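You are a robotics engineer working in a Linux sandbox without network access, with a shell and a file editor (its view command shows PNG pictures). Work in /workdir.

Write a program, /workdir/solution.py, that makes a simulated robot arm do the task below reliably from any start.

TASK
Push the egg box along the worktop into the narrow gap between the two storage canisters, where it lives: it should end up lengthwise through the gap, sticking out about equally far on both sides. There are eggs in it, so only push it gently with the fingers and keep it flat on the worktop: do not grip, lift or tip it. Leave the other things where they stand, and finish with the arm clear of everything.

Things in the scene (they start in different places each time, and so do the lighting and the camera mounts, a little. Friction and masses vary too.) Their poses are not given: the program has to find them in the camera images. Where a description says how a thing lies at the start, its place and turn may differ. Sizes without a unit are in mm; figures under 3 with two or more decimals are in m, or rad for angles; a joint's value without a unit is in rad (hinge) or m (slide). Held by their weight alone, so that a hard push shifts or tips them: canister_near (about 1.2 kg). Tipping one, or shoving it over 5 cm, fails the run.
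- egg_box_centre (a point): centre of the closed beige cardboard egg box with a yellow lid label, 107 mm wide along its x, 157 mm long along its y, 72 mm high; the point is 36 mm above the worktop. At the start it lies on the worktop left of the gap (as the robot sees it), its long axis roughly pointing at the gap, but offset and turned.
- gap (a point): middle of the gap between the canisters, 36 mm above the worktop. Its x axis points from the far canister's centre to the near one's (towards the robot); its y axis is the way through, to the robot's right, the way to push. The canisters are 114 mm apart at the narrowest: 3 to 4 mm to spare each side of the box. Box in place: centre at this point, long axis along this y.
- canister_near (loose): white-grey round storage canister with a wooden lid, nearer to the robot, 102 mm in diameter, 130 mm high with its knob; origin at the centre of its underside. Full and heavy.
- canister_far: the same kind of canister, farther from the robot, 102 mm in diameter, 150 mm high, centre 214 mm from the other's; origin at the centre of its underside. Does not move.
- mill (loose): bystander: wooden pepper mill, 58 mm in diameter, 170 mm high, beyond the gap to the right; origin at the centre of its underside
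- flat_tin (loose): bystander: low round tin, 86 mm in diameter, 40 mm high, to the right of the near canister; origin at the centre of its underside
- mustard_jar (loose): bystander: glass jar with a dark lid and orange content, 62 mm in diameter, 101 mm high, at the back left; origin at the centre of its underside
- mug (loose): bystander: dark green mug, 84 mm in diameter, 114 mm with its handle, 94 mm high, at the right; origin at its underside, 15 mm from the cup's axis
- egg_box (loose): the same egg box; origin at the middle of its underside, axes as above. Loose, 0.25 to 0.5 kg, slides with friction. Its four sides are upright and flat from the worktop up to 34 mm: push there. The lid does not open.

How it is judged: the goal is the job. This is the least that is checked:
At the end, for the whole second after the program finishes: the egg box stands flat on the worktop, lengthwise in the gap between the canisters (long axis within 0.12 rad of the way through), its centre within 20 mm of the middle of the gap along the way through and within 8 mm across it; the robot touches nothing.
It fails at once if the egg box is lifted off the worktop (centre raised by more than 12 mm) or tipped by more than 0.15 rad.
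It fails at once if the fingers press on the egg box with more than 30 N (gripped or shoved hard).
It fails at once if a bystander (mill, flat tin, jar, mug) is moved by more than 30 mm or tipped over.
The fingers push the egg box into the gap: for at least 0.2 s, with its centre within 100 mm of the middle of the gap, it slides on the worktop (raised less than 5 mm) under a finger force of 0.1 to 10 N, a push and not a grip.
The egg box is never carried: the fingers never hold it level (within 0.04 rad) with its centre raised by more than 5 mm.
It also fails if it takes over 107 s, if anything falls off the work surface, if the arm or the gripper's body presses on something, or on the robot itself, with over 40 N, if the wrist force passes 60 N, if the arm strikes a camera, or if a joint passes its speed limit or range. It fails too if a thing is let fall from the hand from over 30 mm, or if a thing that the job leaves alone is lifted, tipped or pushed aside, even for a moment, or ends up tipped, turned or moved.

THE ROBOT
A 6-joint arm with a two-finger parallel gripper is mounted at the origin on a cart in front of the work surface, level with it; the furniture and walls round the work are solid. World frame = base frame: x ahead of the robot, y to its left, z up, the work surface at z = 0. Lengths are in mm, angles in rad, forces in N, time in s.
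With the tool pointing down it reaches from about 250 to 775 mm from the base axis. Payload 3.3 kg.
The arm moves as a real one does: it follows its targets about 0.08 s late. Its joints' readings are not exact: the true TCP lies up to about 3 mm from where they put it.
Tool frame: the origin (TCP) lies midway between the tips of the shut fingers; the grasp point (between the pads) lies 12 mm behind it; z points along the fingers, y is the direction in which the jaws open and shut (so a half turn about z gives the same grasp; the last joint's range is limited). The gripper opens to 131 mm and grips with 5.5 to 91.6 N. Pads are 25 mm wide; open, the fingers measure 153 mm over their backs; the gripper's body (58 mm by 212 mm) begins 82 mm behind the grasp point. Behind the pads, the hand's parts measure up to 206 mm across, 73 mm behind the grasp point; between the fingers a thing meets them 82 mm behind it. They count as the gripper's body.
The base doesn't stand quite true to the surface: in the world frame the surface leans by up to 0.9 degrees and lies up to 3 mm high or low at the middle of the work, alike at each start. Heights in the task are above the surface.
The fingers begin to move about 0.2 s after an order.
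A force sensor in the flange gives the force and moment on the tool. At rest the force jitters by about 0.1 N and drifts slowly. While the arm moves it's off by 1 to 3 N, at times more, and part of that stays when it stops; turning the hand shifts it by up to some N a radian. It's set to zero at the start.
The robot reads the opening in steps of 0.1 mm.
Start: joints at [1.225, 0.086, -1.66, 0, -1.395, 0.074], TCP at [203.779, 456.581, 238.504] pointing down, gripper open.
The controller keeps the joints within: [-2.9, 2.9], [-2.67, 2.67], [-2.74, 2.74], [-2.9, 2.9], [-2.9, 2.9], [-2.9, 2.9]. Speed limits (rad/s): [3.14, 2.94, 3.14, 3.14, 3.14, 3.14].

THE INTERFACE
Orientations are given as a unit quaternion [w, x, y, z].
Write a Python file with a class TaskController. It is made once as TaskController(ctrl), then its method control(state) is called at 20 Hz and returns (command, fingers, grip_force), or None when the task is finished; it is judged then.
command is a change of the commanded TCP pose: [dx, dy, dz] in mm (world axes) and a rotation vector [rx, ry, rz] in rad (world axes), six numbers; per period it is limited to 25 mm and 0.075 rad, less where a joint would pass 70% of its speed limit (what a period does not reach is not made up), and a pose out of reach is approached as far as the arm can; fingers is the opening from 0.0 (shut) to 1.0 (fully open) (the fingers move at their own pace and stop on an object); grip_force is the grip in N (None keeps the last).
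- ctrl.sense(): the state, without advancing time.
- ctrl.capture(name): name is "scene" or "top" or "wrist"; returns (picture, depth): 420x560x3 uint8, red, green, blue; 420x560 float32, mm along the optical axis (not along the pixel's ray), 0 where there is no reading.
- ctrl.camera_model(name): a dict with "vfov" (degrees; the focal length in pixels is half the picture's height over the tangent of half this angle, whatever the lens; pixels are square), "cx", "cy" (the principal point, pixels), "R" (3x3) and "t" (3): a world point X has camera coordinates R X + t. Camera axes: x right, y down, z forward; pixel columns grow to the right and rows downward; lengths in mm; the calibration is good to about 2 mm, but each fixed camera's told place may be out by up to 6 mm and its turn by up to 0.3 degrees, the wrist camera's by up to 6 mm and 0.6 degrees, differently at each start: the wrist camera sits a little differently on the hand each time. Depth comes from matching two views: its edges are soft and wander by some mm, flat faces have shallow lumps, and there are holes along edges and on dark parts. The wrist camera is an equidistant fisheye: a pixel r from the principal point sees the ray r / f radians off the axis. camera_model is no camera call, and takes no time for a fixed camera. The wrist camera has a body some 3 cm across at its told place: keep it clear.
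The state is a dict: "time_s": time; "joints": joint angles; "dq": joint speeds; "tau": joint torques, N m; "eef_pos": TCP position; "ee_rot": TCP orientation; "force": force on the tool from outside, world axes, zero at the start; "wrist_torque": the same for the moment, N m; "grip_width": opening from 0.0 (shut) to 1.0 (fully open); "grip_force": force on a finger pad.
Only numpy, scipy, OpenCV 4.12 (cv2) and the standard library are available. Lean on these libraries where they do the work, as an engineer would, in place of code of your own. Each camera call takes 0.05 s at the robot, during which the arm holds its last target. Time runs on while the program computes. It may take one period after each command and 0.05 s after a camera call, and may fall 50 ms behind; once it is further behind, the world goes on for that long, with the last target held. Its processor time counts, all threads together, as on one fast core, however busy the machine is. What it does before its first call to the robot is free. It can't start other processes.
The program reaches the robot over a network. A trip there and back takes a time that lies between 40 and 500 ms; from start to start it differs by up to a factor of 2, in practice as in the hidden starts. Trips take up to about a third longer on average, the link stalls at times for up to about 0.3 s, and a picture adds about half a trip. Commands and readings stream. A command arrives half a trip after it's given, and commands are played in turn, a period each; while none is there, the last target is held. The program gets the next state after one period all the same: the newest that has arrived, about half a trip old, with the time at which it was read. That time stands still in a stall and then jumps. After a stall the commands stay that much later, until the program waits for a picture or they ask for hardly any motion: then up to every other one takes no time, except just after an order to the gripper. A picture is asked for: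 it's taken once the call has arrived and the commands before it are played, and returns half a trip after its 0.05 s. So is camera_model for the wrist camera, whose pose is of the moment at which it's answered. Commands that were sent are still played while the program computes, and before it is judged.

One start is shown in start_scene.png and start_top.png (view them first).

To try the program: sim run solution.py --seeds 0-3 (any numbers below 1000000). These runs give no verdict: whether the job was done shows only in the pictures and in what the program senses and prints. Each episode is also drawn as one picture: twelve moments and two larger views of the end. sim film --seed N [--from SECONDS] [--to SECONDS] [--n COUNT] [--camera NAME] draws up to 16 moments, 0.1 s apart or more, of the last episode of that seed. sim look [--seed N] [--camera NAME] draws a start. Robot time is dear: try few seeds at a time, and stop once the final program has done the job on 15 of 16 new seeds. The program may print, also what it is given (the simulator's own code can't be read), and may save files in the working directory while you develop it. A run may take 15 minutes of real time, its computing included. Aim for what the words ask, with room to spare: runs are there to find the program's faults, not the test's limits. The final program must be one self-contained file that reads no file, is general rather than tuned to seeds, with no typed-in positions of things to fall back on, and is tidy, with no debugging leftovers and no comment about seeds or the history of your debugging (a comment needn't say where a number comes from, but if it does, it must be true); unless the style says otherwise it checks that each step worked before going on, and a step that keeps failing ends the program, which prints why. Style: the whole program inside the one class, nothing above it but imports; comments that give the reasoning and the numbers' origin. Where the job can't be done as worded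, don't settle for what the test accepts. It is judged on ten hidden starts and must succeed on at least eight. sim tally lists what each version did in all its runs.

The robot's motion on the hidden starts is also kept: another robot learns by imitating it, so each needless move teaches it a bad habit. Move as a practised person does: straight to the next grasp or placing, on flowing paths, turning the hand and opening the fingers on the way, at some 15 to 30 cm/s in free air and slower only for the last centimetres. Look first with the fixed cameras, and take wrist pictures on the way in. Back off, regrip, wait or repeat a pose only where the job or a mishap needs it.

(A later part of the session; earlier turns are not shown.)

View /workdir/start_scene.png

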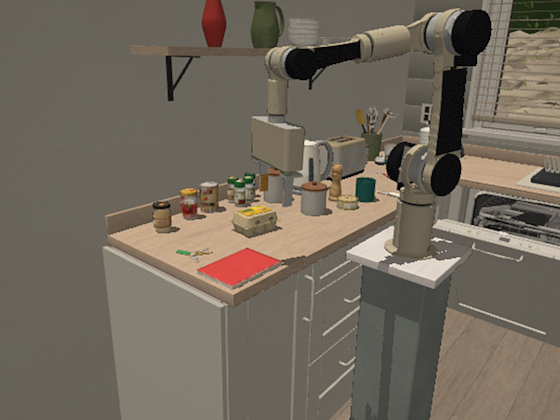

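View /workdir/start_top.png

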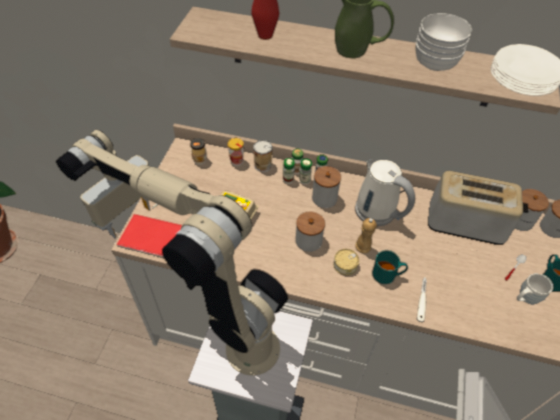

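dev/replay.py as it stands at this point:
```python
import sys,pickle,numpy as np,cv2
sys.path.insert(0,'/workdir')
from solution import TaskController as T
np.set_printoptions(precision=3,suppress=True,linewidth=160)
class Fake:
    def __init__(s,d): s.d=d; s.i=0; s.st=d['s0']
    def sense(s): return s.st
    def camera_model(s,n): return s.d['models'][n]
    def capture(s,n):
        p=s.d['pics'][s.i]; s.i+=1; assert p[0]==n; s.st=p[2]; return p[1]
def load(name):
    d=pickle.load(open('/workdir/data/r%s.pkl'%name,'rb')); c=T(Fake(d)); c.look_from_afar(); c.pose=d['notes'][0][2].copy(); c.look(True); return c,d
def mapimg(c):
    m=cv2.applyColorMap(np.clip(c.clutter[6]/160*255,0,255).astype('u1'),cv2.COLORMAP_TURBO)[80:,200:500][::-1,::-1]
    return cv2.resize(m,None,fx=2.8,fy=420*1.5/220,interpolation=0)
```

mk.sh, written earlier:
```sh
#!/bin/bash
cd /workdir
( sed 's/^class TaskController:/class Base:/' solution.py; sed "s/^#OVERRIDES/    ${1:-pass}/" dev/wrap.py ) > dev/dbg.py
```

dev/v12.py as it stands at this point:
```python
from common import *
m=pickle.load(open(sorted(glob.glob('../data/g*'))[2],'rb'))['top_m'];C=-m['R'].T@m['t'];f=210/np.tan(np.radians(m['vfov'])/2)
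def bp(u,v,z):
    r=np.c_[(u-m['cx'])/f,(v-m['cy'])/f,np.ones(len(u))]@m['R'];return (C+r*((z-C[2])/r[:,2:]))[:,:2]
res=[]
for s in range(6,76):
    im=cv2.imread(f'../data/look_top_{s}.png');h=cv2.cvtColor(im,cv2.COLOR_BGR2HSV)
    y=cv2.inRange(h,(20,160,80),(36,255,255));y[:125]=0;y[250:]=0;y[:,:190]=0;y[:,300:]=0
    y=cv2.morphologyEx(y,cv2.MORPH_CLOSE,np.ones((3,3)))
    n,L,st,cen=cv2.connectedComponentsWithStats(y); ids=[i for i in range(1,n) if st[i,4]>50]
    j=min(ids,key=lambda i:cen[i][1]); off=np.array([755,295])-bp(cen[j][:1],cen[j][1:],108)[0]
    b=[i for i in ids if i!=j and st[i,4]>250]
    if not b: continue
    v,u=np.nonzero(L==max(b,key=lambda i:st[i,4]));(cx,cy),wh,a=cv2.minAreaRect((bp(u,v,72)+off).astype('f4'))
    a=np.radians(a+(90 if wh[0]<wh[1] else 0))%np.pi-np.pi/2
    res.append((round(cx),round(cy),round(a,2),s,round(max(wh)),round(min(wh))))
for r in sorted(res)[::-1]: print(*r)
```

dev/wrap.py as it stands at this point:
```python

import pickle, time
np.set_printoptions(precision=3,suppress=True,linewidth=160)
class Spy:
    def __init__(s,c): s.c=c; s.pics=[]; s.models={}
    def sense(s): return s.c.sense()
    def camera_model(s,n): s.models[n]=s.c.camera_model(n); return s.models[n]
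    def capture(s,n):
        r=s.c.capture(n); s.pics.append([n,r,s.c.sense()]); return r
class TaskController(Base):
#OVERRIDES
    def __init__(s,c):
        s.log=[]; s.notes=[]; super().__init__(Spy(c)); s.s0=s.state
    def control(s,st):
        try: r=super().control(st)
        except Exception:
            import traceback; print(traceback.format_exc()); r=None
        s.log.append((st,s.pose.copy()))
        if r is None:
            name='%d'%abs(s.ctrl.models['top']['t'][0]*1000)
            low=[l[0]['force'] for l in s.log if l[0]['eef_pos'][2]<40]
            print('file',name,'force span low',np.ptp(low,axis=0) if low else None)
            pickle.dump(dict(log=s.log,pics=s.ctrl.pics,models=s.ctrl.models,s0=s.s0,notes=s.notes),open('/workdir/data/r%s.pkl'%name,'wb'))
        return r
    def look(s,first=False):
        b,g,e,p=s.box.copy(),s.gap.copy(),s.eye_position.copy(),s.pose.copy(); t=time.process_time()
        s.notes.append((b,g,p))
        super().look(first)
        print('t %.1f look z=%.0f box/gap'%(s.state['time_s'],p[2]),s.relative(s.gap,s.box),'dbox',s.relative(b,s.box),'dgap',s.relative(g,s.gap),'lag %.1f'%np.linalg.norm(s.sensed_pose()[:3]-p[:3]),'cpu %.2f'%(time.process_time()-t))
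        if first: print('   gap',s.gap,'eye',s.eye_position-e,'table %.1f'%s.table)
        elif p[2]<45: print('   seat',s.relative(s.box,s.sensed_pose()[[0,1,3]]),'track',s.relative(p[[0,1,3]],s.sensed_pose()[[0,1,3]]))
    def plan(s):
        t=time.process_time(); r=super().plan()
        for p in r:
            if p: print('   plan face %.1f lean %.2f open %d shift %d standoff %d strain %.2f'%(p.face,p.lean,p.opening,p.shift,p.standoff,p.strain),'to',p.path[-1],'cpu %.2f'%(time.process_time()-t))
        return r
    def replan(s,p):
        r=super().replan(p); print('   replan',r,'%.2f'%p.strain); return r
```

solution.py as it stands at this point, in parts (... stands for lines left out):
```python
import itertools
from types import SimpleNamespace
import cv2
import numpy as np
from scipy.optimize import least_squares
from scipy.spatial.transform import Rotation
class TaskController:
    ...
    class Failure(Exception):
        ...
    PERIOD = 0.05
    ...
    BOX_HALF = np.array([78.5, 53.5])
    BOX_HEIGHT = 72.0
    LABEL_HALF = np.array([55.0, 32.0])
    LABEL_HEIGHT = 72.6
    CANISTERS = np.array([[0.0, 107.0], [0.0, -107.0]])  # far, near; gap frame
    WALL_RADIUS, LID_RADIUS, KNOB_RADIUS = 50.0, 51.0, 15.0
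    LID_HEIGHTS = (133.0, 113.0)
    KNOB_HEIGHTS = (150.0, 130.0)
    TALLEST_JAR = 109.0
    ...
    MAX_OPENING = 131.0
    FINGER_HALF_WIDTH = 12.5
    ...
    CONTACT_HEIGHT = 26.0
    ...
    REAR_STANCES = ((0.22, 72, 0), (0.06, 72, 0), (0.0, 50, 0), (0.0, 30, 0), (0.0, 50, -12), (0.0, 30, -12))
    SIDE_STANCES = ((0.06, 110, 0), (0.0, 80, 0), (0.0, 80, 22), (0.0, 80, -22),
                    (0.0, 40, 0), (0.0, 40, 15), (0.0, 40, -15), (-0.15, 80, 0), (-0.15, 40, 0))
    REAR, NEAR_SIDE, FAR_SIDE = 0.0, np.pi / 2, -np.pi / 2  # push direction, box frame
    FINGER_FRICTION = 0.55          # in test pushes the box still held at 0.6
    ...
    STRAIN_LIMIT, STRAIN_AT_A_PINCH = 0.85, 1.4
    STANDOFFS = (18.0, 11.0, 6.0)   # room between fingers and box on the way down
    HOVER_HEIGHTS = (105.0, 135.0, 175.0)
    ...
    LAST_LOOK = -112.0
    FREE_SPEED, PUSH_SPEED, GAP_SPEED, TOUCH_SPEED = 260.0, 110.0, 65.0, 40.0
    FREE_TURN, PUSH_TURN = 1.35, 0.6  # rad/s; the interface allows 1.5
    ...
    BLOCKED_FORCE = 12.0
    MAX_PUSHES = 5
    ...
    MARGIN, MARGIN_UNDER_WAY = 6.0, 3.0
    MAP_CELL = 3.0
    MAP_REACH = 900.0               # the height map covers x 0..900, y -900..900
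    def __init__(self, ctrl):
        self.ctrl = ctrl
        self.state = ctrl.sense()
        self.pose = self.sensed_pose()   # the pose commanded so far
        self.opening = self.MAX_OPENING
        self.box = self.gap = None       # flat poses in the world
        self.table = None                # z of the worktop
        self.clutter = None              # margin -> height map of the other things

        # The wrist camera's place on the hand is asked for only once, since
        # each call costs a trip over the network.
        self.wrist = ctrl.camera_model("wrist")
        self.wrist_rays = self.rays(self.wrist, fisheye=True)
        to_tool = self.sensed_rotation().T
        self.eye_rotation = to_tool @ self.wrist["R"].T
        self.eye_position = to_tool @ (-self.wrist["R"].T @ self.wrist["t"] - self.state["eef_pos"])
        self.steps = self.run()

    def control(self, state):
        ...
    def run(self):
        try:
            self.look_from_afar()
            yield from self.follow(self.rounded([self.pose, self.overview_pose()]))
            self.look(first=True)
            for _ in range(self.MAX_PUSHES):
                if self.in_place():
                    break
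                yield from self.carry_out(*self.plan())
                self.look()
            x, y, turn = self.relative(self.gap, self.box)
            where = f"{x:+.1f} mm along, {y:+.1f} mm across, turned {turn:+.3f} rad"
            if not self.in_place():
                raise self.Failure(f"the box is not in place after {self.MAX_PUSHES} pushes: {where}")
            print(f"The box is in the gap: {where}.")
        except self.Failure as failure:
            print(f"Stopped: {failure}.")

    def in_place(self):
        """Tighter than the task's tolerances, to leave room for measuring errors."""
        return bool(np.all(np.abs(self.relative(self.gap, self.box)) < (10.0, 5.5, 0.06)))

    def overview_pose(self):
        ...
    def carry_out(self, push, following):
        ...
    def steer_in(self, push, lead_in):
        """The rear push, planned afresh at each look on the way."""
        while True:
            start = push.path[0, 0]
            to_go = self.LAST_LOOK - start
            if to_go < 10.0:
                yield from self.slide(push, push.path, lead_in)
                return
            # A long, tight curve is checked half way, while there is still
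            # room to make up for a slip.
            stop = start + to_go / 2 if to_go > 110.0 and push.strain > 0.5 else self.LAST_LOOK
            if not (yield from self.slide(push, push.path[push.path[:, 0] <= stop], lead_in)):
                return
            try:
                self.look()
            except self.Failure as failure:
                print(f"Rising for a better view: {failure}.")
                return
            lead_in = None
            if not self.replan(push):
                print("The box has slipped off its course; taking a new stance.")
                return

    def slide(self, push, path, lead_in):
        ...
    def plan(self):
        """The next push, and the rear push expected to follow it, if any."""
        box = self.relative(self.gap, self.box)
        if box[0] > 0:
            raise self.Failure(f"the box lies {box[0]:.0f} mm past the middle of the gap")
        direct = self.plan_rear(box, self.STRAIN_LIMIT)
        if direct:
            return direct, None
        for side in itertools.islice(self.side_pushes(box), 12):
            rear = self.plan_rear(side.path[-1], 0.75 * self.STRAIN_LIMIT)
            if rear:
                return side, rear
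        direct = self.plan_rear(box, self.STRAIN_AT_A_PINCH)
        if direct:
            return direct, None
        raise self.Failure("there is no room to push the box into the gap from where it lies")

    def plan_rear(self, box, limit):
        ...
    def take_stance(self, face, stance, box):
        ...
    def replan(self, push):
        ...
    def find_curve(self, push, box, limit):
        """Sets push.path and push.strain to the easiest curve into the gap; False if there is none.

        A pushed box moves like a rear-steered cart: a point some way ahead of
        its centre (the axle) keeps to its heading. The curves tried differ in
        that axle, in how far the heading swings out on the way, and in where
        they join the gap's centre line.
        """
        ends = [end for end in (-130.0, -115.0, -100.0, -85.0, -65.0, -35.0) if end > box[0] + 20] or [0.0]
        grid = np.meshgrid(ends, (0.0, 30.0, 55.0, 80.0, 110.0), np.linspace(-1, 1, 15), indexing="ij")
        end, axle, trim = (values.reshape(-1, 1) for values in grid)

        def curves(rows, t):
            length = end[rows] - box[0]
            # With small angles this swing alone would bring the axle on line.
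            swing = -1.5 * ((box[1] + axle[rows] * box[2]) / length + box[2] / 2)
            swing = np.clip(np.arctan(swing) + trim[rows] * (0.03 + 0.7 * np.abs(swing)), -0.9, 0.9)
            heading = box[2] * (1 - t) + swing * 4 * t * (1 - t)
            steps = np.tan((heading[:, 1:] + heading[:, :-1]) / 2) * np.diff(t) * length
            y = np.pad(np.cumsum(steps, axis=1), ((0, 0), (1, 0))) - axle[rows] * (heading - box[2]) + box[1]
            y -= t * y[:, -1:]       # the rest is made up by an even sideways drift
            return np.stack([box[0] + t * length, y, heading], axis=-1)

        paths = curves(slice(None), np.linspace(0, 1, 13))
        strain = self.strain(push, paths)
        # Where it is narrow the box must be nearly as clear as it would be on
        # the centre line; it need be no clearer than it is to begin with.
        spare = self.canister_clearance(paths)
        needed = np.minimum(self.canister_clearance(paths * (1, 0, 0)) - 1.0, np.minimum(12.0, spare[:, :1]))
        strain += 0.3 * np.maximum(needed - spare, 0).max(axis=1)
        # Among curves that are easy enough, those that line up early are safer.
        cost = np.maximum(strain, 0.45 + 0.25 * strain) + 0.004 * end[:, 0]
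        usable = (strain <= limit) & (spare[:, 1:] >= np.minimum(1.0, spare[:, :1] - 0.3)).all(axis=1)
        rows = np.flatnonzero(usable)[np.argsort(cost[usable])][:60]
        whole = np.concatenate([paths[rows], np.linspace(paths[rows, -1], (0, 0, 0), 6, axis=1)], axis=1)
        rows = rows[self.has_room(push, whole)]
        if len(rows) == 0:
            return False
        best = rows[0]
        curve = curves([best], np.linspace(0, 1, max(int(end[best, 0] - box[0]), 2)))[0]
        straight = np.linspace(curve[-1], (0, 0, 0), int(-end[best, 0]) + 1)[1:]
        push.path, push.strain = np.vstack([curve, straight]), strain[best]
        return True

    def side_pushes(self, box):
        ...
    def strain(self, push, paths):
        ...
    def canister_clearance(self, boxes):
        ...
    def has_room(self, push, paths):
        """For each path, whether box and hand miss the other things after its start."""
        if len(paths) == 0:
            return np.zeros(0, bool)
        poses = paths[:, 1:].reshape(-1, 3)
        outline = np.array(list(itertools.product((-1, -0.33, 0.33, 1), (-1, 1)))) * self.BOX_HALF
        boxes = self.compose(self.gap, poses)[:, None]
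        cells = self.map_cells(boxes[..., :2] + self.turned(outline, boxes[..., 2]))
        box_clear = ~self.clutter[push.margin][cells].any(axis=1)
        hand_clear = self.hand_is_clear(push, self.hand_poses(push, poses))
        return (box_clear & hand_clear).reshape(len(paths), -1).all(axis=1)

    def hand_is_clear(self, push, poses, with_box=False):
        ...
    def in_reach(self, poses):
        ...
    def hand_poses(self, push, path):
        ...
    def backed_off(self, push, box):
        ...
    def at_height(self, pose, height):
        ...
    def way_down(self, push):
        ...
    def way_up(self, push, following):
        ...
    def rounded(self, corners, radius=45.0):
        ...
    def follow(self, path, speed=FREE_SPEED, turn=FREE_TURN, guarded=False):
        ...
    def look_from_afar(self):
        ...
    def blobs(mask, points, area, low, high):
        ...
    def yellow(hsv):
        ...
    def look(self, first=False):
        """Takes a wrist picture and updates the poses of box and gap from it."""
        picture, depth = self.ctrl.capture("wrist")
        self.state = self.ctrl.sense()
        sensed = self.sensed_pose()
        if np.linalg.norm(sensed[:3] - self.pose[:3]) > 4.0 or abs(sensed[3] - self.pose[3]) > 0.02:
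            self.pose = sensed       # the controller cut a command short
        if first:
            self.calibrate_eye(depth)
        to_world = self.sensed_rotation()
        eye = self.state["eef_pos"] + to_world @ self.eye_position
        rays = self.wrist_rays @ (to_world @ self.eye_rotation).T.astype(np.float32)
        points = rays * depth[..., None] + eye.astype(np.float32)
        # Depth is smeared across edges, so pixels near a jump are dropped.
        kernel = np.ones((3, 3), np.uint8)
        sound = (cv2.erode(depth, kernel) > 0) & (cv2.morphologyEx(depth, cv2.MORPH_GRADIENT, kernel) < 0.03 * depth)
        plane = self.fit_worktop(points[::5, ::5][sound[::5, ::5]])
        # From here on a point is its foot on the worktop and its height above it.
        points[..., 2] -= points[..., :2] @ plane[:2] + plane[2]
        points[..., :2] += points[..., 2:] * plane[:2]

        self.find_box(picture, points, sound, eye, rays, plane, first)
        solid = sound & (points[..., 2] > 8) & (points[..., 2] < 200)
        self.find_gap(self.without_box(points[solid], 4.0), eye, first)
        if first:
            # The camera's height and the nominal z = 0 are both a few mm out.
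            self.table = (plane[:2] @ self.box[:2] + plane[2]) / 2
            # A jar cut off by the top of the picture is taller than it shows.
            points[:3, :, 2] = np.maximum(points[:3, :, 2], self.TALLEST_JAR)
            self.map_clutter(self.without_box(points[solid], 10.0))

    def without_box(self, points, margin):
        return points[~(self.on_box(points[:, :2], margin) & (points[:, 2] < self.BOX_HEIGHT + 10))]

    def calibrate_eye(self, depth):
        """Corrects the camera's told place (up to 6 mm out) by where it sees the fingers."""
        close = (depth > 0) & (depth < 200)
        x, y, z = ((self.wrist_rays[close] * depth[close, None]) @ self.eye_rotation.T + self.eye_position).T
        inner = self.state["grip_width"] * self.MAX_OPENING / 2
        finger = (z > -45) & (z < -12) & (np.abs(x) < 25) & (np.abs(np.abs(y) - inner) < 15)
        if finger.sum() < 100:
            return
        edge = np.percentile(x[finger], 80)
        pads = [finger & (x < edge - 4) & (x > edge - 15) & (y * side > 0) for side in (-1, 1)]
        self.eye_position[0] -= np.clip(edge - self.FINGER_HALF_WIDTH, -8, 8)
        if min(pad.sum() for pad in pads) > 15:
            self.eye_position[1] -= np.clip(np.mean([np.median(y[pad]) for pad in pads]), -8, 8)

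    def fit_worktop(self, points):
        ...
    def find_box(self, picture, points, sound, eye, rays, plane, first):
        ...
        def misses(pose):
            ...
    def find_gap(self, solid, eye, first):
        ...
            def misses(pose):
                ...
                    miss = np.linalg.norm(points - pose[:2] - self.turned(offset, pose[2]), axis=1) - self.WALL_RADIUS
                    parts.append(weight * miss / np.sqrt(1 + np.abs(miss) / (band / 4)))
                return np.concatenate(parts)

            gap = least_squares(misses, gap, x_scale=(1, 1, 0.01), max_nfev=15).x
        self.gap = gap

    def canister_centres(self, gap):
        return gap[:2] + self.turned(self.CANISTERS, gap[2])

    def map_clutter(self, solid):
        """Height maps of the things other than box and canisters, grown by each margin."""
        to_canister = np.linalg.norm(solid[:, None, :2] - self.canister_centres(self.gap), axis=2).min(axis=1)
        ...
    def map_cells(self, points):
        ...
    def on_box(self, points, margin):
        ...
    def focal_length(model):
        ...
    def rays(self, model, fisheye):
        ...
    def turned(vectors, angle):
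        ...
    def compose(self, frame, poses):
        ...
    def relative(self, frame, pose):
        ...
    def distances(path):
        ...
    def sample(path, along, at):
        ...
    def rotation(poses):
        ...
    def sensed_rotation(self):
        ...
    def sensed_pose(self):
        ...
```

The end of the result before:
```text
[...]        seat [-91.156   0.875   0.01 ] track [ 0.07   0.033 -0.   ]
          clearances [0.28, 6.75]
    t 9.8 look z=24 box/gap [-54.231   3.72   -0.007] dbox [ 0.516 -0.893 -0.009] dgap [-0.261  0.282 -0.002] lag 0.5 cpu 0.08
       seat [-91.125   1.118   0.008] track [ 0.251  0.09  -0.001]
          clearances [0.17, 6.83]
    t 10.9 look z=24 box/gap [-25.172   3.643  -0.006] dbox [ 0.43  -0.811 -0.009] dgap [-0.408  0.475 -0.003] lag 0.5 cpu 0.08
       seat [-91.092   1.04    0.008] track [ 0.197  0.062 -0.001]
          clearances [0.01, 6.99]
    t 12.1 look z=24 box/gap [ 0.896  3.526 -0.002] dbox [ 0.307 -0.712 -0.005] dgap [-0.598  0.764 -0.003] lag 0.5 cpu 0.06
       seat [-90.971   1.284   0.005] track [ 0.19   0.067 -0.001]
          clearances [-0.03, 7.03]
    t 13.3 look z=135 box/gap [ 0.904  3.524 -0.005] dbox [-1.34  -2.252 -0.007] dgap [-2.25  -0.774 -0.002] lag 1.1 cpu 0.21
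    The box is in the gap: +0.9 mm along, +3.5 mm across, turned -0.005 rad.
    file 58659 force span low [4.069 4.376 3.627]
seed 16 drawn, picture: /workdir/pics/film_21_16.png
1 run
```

```bash
cd /workdir; python - <<'E'
s=open('solution.py').read()
def rep(a,b):
    global s
    assert s.count(a)==1,(s.count(a),a); s=s.replace(a,b)
rep("""        self.state = self.ctrl.sense()
        sensed = self.sensed_pose()
        if np.linalg.norm(sensed[:3] - self.pose[:3]) > 4.0 or abs(sensed[3] - self.pose[3]) > 0.02:
            self.pose = sensed       # the controller cut a command short
""","""        if not self.has_arrived():
            # Either the reading is old, which one more trip over the network
            # cures, or the controller has cut a command short.
            self.ctrl.camera_model("wrist")
            if not self.has_arrived():
                self.pose = self.sensed_pose()
""")
rep("""    def calibrate_eye(self, depth):""","""    def has_arrived(self):
        \"\"\"Reads the newest state; whether it shows the hand at its commanded pose.\"\"\"
        self.state = self.ctrl.sense()
        return self.distances(np.array([self.pose, self.sensed_pose()]))[-1] < 4.0

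    def calibrate_eye(self, depth):""")
rep("push.strain > 0.5 else","push.strain > 0.7 else")
open('solution.py','w').write(s)
E
dev/mk.sh "SIDE_STANCES=((-0.15,80,0),)"; cp dev/dbg.py dev/neg.py; dev/mk.sh "STRAIN_LIMIT=2.2; REAR_STANCES=((0.06,30,0),)"; cp dev/dbg.py dev/slip.py; dev/mk.sh
sim run dev/dbg.py --seeds 73; sim run dev/neg.py --seeds 1; sim run dev/slip.py --seeds 3
```

```text
seed 73: ran (16.07 s, 0.32 s of it while the program computed)
  peaks (forces smoothed over 0.04 s; joint_speed as a share of its limit): {'wrist_N': 3.38, 'joint_speed': 0.55}
  printed:
    t 3.1 look z=280 box/gap [-194.047  105.706   -0.572] dbox [-3.855  6.525 -0.6  ] dgap [-7.766  6.423 -0.028] lag 1.6 cpu 0.11
       gap [ 528.209 -108.372   -1.468] eye [-1.127  1.955  0.   ] table 1.2
       plan face -1.6 lean 0.00 open 80 shift -22 standoff 18 strain 0.66 to [-224.047    0.       0.   ] cpu 0.11
       plan face 0.0 lean 0.22 open 72 shift 0 standoff 18 strain 0.00 to [0. 0. 0.] cpu 0.11
    t 8.9 look z=106 box/gap [-220.787   -1.599   -0.011] dbox [ 3.26  -1.599 -0.011] dgap [0. 0. 0.] lag 2.2 cpu 0.07
       plan face 0.0 lean 0.22 open 72 shift 0 standoff 18 strain 0.05 to [0. 0. 0.] cpu 0.02
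    t 11.5 look z=24 box/gap [-117.235    2.377   -0.001] dbox [ 0.778  0.547 -0.003] dgap [ 6.008 -2.075 -0.002] lag 0.5 cpu 0.06
       seat [-91.432  -0.725   0.003] track [ 0.043  0.098 -0.   ]
       replan True 0.33
    t 14.7 look z=136 box/gap [ 0.158 -0.702 -0.007] dbox [-1.693 -0.402 -0.008] dgap [-1.85   0.3   -0.001] lag 1.1 cpu 0.06
    The box is in the gap: +0.2 mm along, -0.7 mm across, turned -0.007 rad.
    file 75983 force span low [4.083 7.05  4.897]
seed 73 drawn, picture: /workdir/pics/film_22_73.png
1 run
seed 1: ran (15.24 s, 0.31 s of it while the program computed)
  peaks (forces smoothed over 0.04 s; joint_speed as a share of its limit): {'wrist_N': 3.38, 'joint_speed': 0.52}
  printed:
    t 2.4 look z=280 box/gap [-180.391  105.038   -0.008] dbox [12.82   0.834 -0.103] dgap [ 0.438  0.947 -0.096] lag 1.4 cpu 0.13
       gap [514.036 119.717  -1.479] eye [3.769 4.374 0.   ] table -0.6
       plan face -1.6 lean -0.15 open 80 shift 0 standoff 18 strain 0.01 to [-180.391    0.       0.   ] cpu 0.09
       plan face 0.0 lean 0.22 open 72 shift 0 standoff 18 strain 0.00 to [0. 0. 0.] cpu 0.09
    t 8.0 look z=104 box/gap [-181.789   -2.253   -0.002] dbox [ 0.073 -3.261 -0.003] dgap [ 1.473 -1.252 -0.001] lag 1.0 cpu 0.09
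       plan face 0.0 lean 0.22 open 72 shift 0 standoff 18 strain 0.08 to [0. 0. 0.] cpu 0.04
    t 10.4 look z=23 box/gap [-111.192    1.083   -0.003] dbox [0.76  2.279 0.002] dgap [-0.044  1.728  0.005] lag 0.7 cpu 0.09
       seat [-91.437  -1.93   -0.002] track [ 0.026  0.186 -0.   ]
       replan True 0.12
    t 13.7 look z=134 box/gap [-0.375 -0.847  0.005] dbox [-1.342 -1.157  0.006] dgap [-0.968 -0.31   0.001] lag 1.5 cpu 0.21
    The box is in the gap: -0.4 mm along, -0.8 mm across, turned +0.005 rad.
    file 47217 force span low [5.999 8.921 4.827]
seed 1 drawn, picture: /workdir/pics/film_23_1.png
1 run
seed 3: ran (4.65 s, 0.32 s of it while the program computed)
  peaks (forces smoothed over 0.04 s; joint_speed as a share of its limit): {'wrist_N': 2.09, 'joint_speed': 0.18}
  printed:
    t 2.9 look z=280 box/gap [-264.777 -130.735   -0.338] dbox [-20.725  -0.477  -0.358] dgap [-4.672 -1.217 -0.019] lag 1.0 cpu 0.12
       gap [ 587.447 -126.629   -1.562] eye [1.072 0.213 0.   ] table 1.2
    Stopped: there is no room to push the box into the gap from where it lies.
    file 56902 force span low None
seed 3 drawn, picture: /workdir/pics/film_24_3.png
1 run
```

```bash
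cd /workdir/dev; cat > v15.py <<'E'
from replay import *
import glob
for f in sorted(glob.glob('../data/r*.pkl')):
    n=f.split('/r')[-1][:-4]; c,d=load(n); m=c.clutter[6]
    def mx(x0,x1,y0,y1): return m[x0//3:x1//3,(y0+900)//3:(y1+900)//3].max()
    b=c.relative(c.gap,c.box)*[1,0,0]
    print(n,c.gap.round(0),'spice %.0f can %.0f yel %.0f must %.0f'%(mx(680,745,-20,110),mx(700,760,140,240),mx(700,760,250,340),mx(620,770,370,520)),'free',mx(400,600,0,360))
E
python v15.py
```

```text
46235 [512. -34.  -2.] spice 109 can 109 yel 109 must 109 free 0.0
47217 [514. 120.  -1.] spice 108 can 110 yel 109 must 103 free 0.0
48401 [560. -97.  -2.] spice 108 can 109 yel 109 must 103 free 0.0
50981 [539. -89.  -2.] spice 108 can 109 yel 110 must 109 free 0.0
52981 [525. -99.  -2.] spice 109 can 109 yel 109 must 109 free 0.0
53760 [ 536. -109.   -2.] spice 107 can 109 yel 109 must 102 free 0.0
56902 [ 587. -127.   -2.] spice 109 can 109 yel 109 must 103 free 0.0
58046 [ 581. -141.   -2.] spice 108 can 109 yel 110 must 103 free 0.0
58659 [545. -68.  -2.] spice 108 can 110 yel 110 must 103 free 0.0
59445 [537. -99.  -2.] spice 108 can 109 yel 109 must 109 free 0.0
59643 [518. -63.  -2.] spice 109 can 109 yel 109 must 103 free 0.0
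75983 [ 528. -108.   -1.] spice 109 can 109 yel 109 must 103 free 0.0
```

```bash
cd /workdir/dev; cat > v16.py <<'E'
from replay import *
c,d=load('56902'); b=np.array([-244.,0,0])
print(c.table)
for st in [(0.06,30,0),(0.06,72,0),(0,50,0)]:
    p=c.take_stance(0,st,b); path=np.linspace(b,[0,0,0],60); h=c.hand_poses(p,path); ok=c.hand_is_clear(p,h); print(st,path[~ok,0],c.find_curve(p,b,.6))
c.STRAIN_LIMIT=2.2;c.REAR_STANCES=((0.06,30,0),)
b=c.relative(c.gap,c.box)
print([p.path[-1] for p in list(c.side_pushes(b))[:12]])
print(c.plan())
E
python v16.py | cut -c1-600
```

```text
1.1631086095924301
(0.06, 30, 0) [] False
(0.06, 72, 0) [] False
(0, 50, 0) [] False
[array([-244.777,    0.   ,    0.   ]), array([-234.777,    0.   ,    0.   ]), array([-254.777,    0.   ,    0.   ]), array([-244.777,    0.   ,    0.   ]), array([-234.777,    0.   ,    0.   ]), array([-224.777,    0.   ,    0.   ]), array([-264.777,    0.   ,    0.   ]), array([-254.777,    0.   ,    0.   ]), array([-234.777,    0.   ,   -0.1  ]), array([-224.777,   15.   ,   -0.2  ]), array([-244.777,    0.   ,   -0.1  ]), array([-224.777,    0.   ,    0.   ])]
Traceback (most recent call last):
  File "/workdir/dev/v16.py", line 9, in <module>
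    print(c.plan())
          ~~~~~~^^
  File "/workdir/solution.py", line 207, in plan
    raise self.Failure("there is no room to push the box into the gap from where it lies")
solution.TaskController.Failure: there is no room to push the box into the gap from where it lies
```

```bash
cd /workdir/dev; cat > v16.py <<'E'
from replay import *
c,d=load('56902')
m=cv2.applyColorMap(np.clip(c.clutter[6]/160*255,0,255).astype('u1'),cv2.COLORMAP_TURBO)
m=cv2.resize(m,None,fx=6,fy=6,interpolation=0)
q=c.gap[:2]+c.turned(np.array([(1,1),(1,-1),(-1,-1),(-1,1)])*c.BOX_HALF,c.gap[2])
cv2.polylines(m,[(np.c_[q[:,1]+900,q[:,0]]*2).astype(np.int32)],True,(255,255,255))
for e in c.canister_centres(c.gap): cv2.circle(m,(int((e[1]+900)*2),int(e[0]*2)),100,(255,255,255))
cv2.imwrite('a.png',np.hstack([m[800:1640,1000:2000][::-1,::-1],cv2.resize(d['pics'][2][1][0][:,280:,::-1],None,fx=2,fy=2)]))
E
python v16.py
```

View /workdir/dev/a.png

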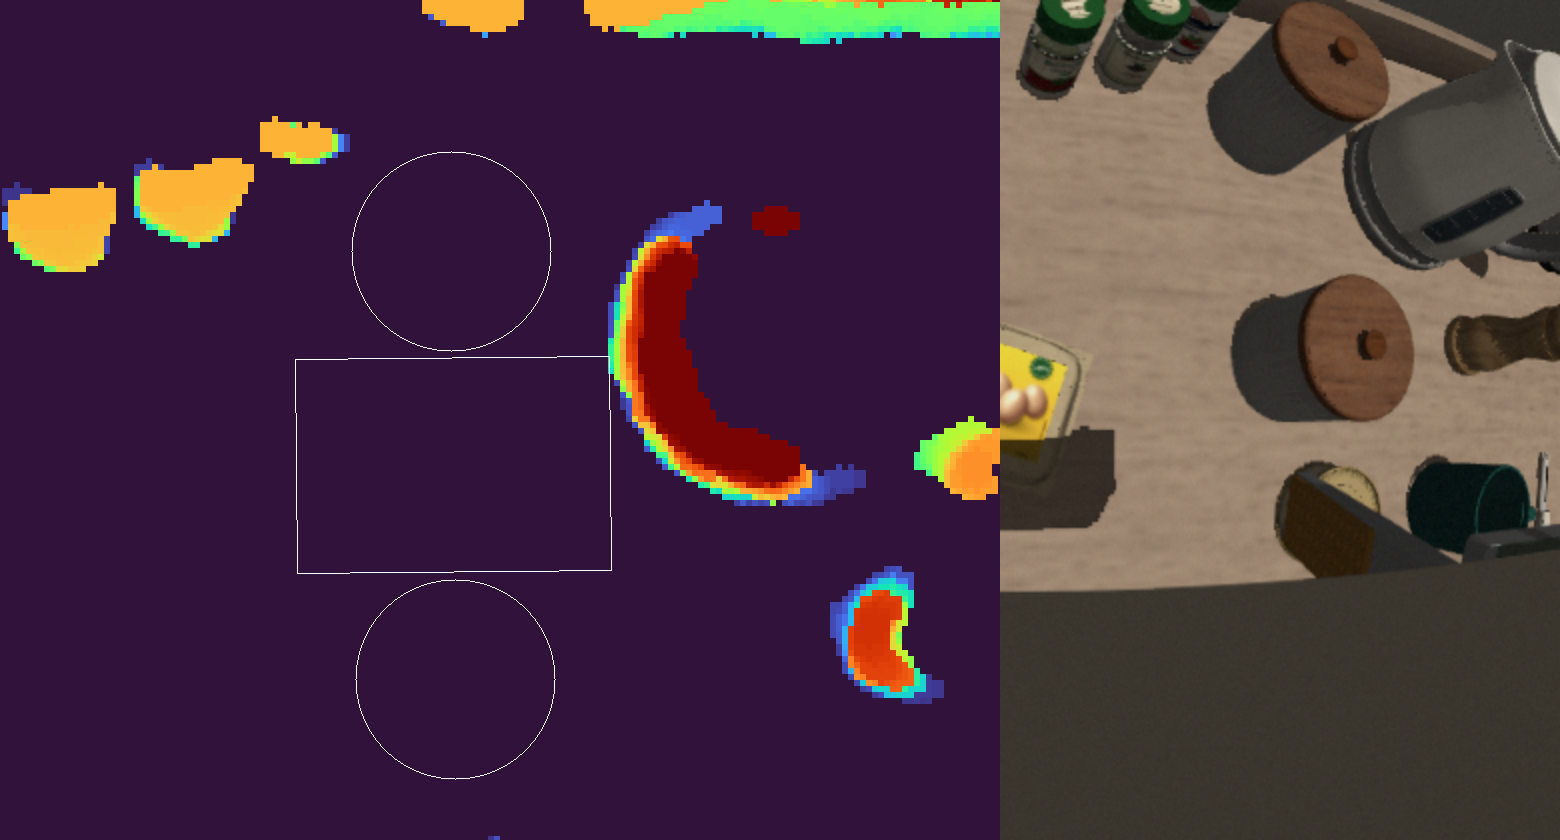

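```bash
cd /workdir/dev; cat > v17.py <<'E'
from replay import *
import glob
for f in sorted(glob.glob('../data/r*.pkl')):
    n=f.split('/r')[-1][:-4]; keep=[]
    o=T.find_gap
    def fg(s,solid,e,first): o(s,solid,e,first); keep.append((solid,s.gap.copy()))
    T.find_gap=fg; c,d=load(n)
    if len(d['notes'])>1:
        c.ctrl.i=len(d['pics'])-1; c.box,c.gap,c.pose=[a.copy() for a in d['notes'][-1]]; c.look()
    T.find_gap=o; out=[]
    for p,g in keep:
        q=c.turned(p[:,:2]-g[:2],-g[2]); k=(abs(q[:,1])<55.5)&(q[:,0]>55)&(p[:,2]<60); x=np.sort(q[k,0])-78.5
        out.append(x[[0,4,14,40]].round(1) if len(x)>40 else len(x))
    print(n,keep[0][1],*out)
E
python v17.py; cat >> v12.py <<'E'
res=[]
for s in range(6,76):
    im=cv2.imread(f'../data/look_top_{s}.png');h=cv2.cvtColor(im,cv2.COLOR_BGR2HSV)
    y=cv2.inRange(h,(20,160,80),(36,255,255));y[:125]=0;y[250:]=0;y[:,:190]=0;y[:,300:]=0
    y=cv2.morphologyEx(y,cv2.MORPH_CLOSE,np.ones((3,3)))
    n,L,st,cen=cv2.connectedComponentsWithStats(y); ids=[i for i in range(1,n) if st[i,4]>50]
    j=min(ids,key=lambda i:cen[i][1]); off=np.array([755,295])-bp(cen[j][:1],cen[j][1:],108)[0]
    w=cv2.inRange(h,(4,105,30),(15,255,255));w[:140]=0;w[260:]=0;w[:,:230]=0;w[:,365:]=0
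    n,L,st,cen=cv2.connectedComponentsWithStats(w); ids=sorted([i for i in range(1,n) if 330<st[i,4]<700],key=lambda i:cen[i][1])
    if len(ids)==2:
        a,b=[bp(cen[i][:1],cen[i][1:],z)[0]+off for i,z in zip(ids,(133,113))]; g=(a+b)/2; t=np.arctan2(*(a-b)[::-1])
        corner=g+78.5*np.array([np.sin(t),-np.cos(t)])+53.5*np.array([np.cos(t),np.sin(t)])
        res.append((round(np.hypot(*(corner-[655,-300]))),*g.round(),round(t,2),s))
print('gaps');[print(*r) for r in sorted(res)[:10]]
E
python v12.py | sed -n '/gaps/,$p'
```

```text
46235 [511.764 -34.292  -1.67 ] [149.9 151.  151.5 152.5] 0
47217 [514.036 119.717  -1.479] [275.4 276.7 279.8 284.3] 0
48401 [560.47  -97.109  -1.675] [45.1 47.2 48.8 51.4] [46.8 47.7 49.2 51.7]
50981 [538.781 -88.896  -1.543] [73.3 74.5 76.7 80.5] 0
52981 [524.898 -99.253  -1.673] [62.  62.3 63.1 64.3] [61.5 62.3 63.1 64.3]
53760 [ 535.995 -108.611   -1.636] [58.8 64.7 69.7 76.8] 0
56902 [ 587.447 -126.629   -1.562] [ 7.   7.6  9.2 10.6]
58046 [ 581.202 -140.852   -1.516] [0.7 1.7 2.7 4.2] 0
58659 [544.638 -68.469  -1.619] [ 90.6  99.6 101.5 105.5] 0
59445 [536.905 -98.585  -1.539] [61.8 64.4 66.3 70. ] [59.  61.4 62.9 65. ]
59643 [517.604 -63.275  -1.57 ] [126.5 127.8 128.8 131.8] 0
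75983 [ 528.209 -108.372   -1.468] [56.7 58.2 60.5 63.1] [58.1 59.  60.3 63.7]
gaps
95 575.0 -132.0 0.05 9
100 550.0 -136.0 -0.0 17
106 531.0 -142.0 0.11 14
109 577.0 -115.0 0.01 55
110 571.0 -115.0 -0.03 58
113 560.0 -118.0 0.04 59
119 558.0 -111.0 0.0 24
120 583.0 -105.0 0.05 46
121 564.0 -108.0 0.05 26
122 528.0 -125.0 0.05 37
```

```bash
cd /workdir; python - <<'E'
s=open('solution.py').read()
def rep(a,b):
    global s
    assert s.count(a)==1,(s.count(a),a); s=s.replace(a,b)
rep("""        self.table = None                # z of the worktop
""","""        self.home = 0.0                  # where along the gap the box is to stop
        self.table = None                # z of the worktop
""")
rep("""        return bool(np.all(np.abs(self.relative(self.gap, self.box)) < (10.0, 5.5, 0.06)))
""","""        x, y, turn = self.relative(self.gap, self.box)
        return min(self.home - 3.0, -10.0) < x < 10.0 and abs(y) < 5.5 and abs(turn) < 0.06
""")
rep("""        if box[0] > 0:
            raise self.Failure(f"the box lies {box[0]:.0f} mm past the middle of the gap")
""","""        if box[0] > self.home - 3.0:
            raise self.Failure("the box is askew or too far in, which no further push can mend")
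""")
rep("if end > box[0] + 20] or [0.0]","if end > box[0] + 20] or [self.home]")
rep("""        whole = np.concatenate([paths[rows], np.linspace(paths[rows, -1], (0, 0, 0), 6, axis=1)], axis=1)
""","""        home = (self.home, 0.0, 0.0)
        whole = np.concatenate([paths[rows], np.linspace(paths[rows, -1], home, 6, axis=1)], axis=1)
""")
rep("np.linspace(curve[-1], (0, 0, 0), int(-end[best, 0]) + 1)[1:]","np.linspace(curve[-1], home, int(self.home - end[best, 0]) + 1)[1:]")
rep("""        box_clear = ~self.clutter[push.margin][cells].any(axis=1)
""","""        # The last stretch is left to find_home(), which measures it more finely.
        box_clear = ~self.clutter[push.margin][cells].any(axis=1) | (poses[:, 0] > -30.0)
""")
rep("""            # A jar cut off""","""            self.find_home(points[solid])
            # A jar cut off""")
rep("""    def canister_centres(self, gap):""","""    def find_home(self, solid):
        \"\"\"The middle of the gap, or a little short of it if that keeps 5 mm from what stands beyond.\"\"\"
        x, y = self.turned(solid[:, :2] - self.gap[:2], -self.gap[2]).T
        ahead = np.sort(x[(x > self.LID_RADIUS + 5) & (np.abs(y) < self.BOX_HALF[1] + 2) & (solid[:, 2] < 60)])
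        if len(ahead) > 40:
            self.home = min(ahead[10] - self.BOX_HALF[0] - 5.0, 0.0)   # the first few may be strays
        if self.home < -15.0:
            raise self.Failure("something beyond the gap stands in the box's place")

    def canister_centres(self, gap):""")
open('solution.py','w').write(s)
E
sed -i "s/'table %.1f'%s.table)/'table %.1f home %.1f'%(s.table,s.home))/" dev/wrap.py
dev/mk.sh "STRAIN_LIMIT=2.2; REAR_STANCES=((0.06,30,0),)"; cp dev/dbg.py dev/slip.py; dev/mk.sh
sim run dev/dbg.py --seeds 9; sim run dev/slip.py --seeds 48
```

```text
seed 9: ran (12.62 s, 0.1 s of it while the program computed)
  peaks (forces smoothed over 0.04 s; joint_speed as a share of its limit): {'wrist_N': 3.12, 'joint_speed': 0.49}
  printed:
    t 2.5 look z=280 box/gap [-434.3      4.736    0.229] dbox [-2.684 -4.912  0.227] dgap [ -1.735 -10.566  -0.002] lag 1.2 cpu 0.37
       gap [ 581.471 -139.9     -1.51 ] eye [ 1.154 -1.997  0.   ] table 1.2 home -2.8
       plan face 0.0 lean 0.22 open 72 shift 0 standoff 18 strain 0.13 to [-2.798  0.     0.   ] cpu 0.05
    t 8.2 look z=24 box/gap [-113.574   -2.447    0.002] dbox [ 0.896 -2.257 -0.001] dgap [ 1.505 -0.226 -0.004] lag 0.5 cpu 0.13
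       seat [-91.567   2.472   0.001] track [ 0.031  0.335 -0.   ]
       replan True 0.46
    t 11.3 look z=136 box/gap [-2.858 -1.058  0.   ] dbox [-1.102 -1.49  -0.   ] dgap [-1.041 -0.434 -0.001] lag 1.2 cpu 0.15
    The box is in the gap: -2.9 mm along, -1.1 mm across, turned +0.000 rad.
    file 58046 force span low [2.543 5.114 7.254]
seed 9 drawn, picture: /workdir/pics/film_25_9.png
1 run
seed 48: ran (12.84 s, 0.19 s of it while the program computed)
  peaks (forces smoothed over 0.04 s; joint_speed as a share of its limit): {'wrist_N': 4.28, 'joint_speed': 0.38}
  printed:
    t 2.4 look z=280 box/gap [-374.173  111.473    0.072] dbox [-1.429  8.822  0.05 ] dgap [-2.729  0.369 -0.022] lag 1.8 cpu 0.25
       gap [537.588 -90.386  -1.542] eye [-4.307  4.057  0.   ] table -0.8 home 0.0
       plan face 0.0 lean 0.06 open 30 shift 0 standoff 18 strain 0.68 to [0. 0. 0.] cpu 0.04
    t 8.1 look z=24 box/gap [-109.96    11.738   -0.245] dbox [ 1.321 -4.656 -0.007] dgap [-2.013  0.004  0.001] lag 0.7 cpu 0.14
       seat [-92.598   3.804   0.005] track [-0.272 -0.224 -0.001]
       replan True 1.07
    t 11.5 look z=134 box/gap [-0.634 -0.153 -0.007] dbox [-0.899 -1.067 -0.008] dgap [-0.265 -0.914 -0.001] lag 1.4 cpu 0.07
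    The box is in the gap: -0.6 mm along, -0.2 mm across, turned -0.007 rad.
    file 50981 force span low [3.759 4.382 5.038]
seed 48 drawn, picture: /workdir/pics/film_26_48.png
1 run
```

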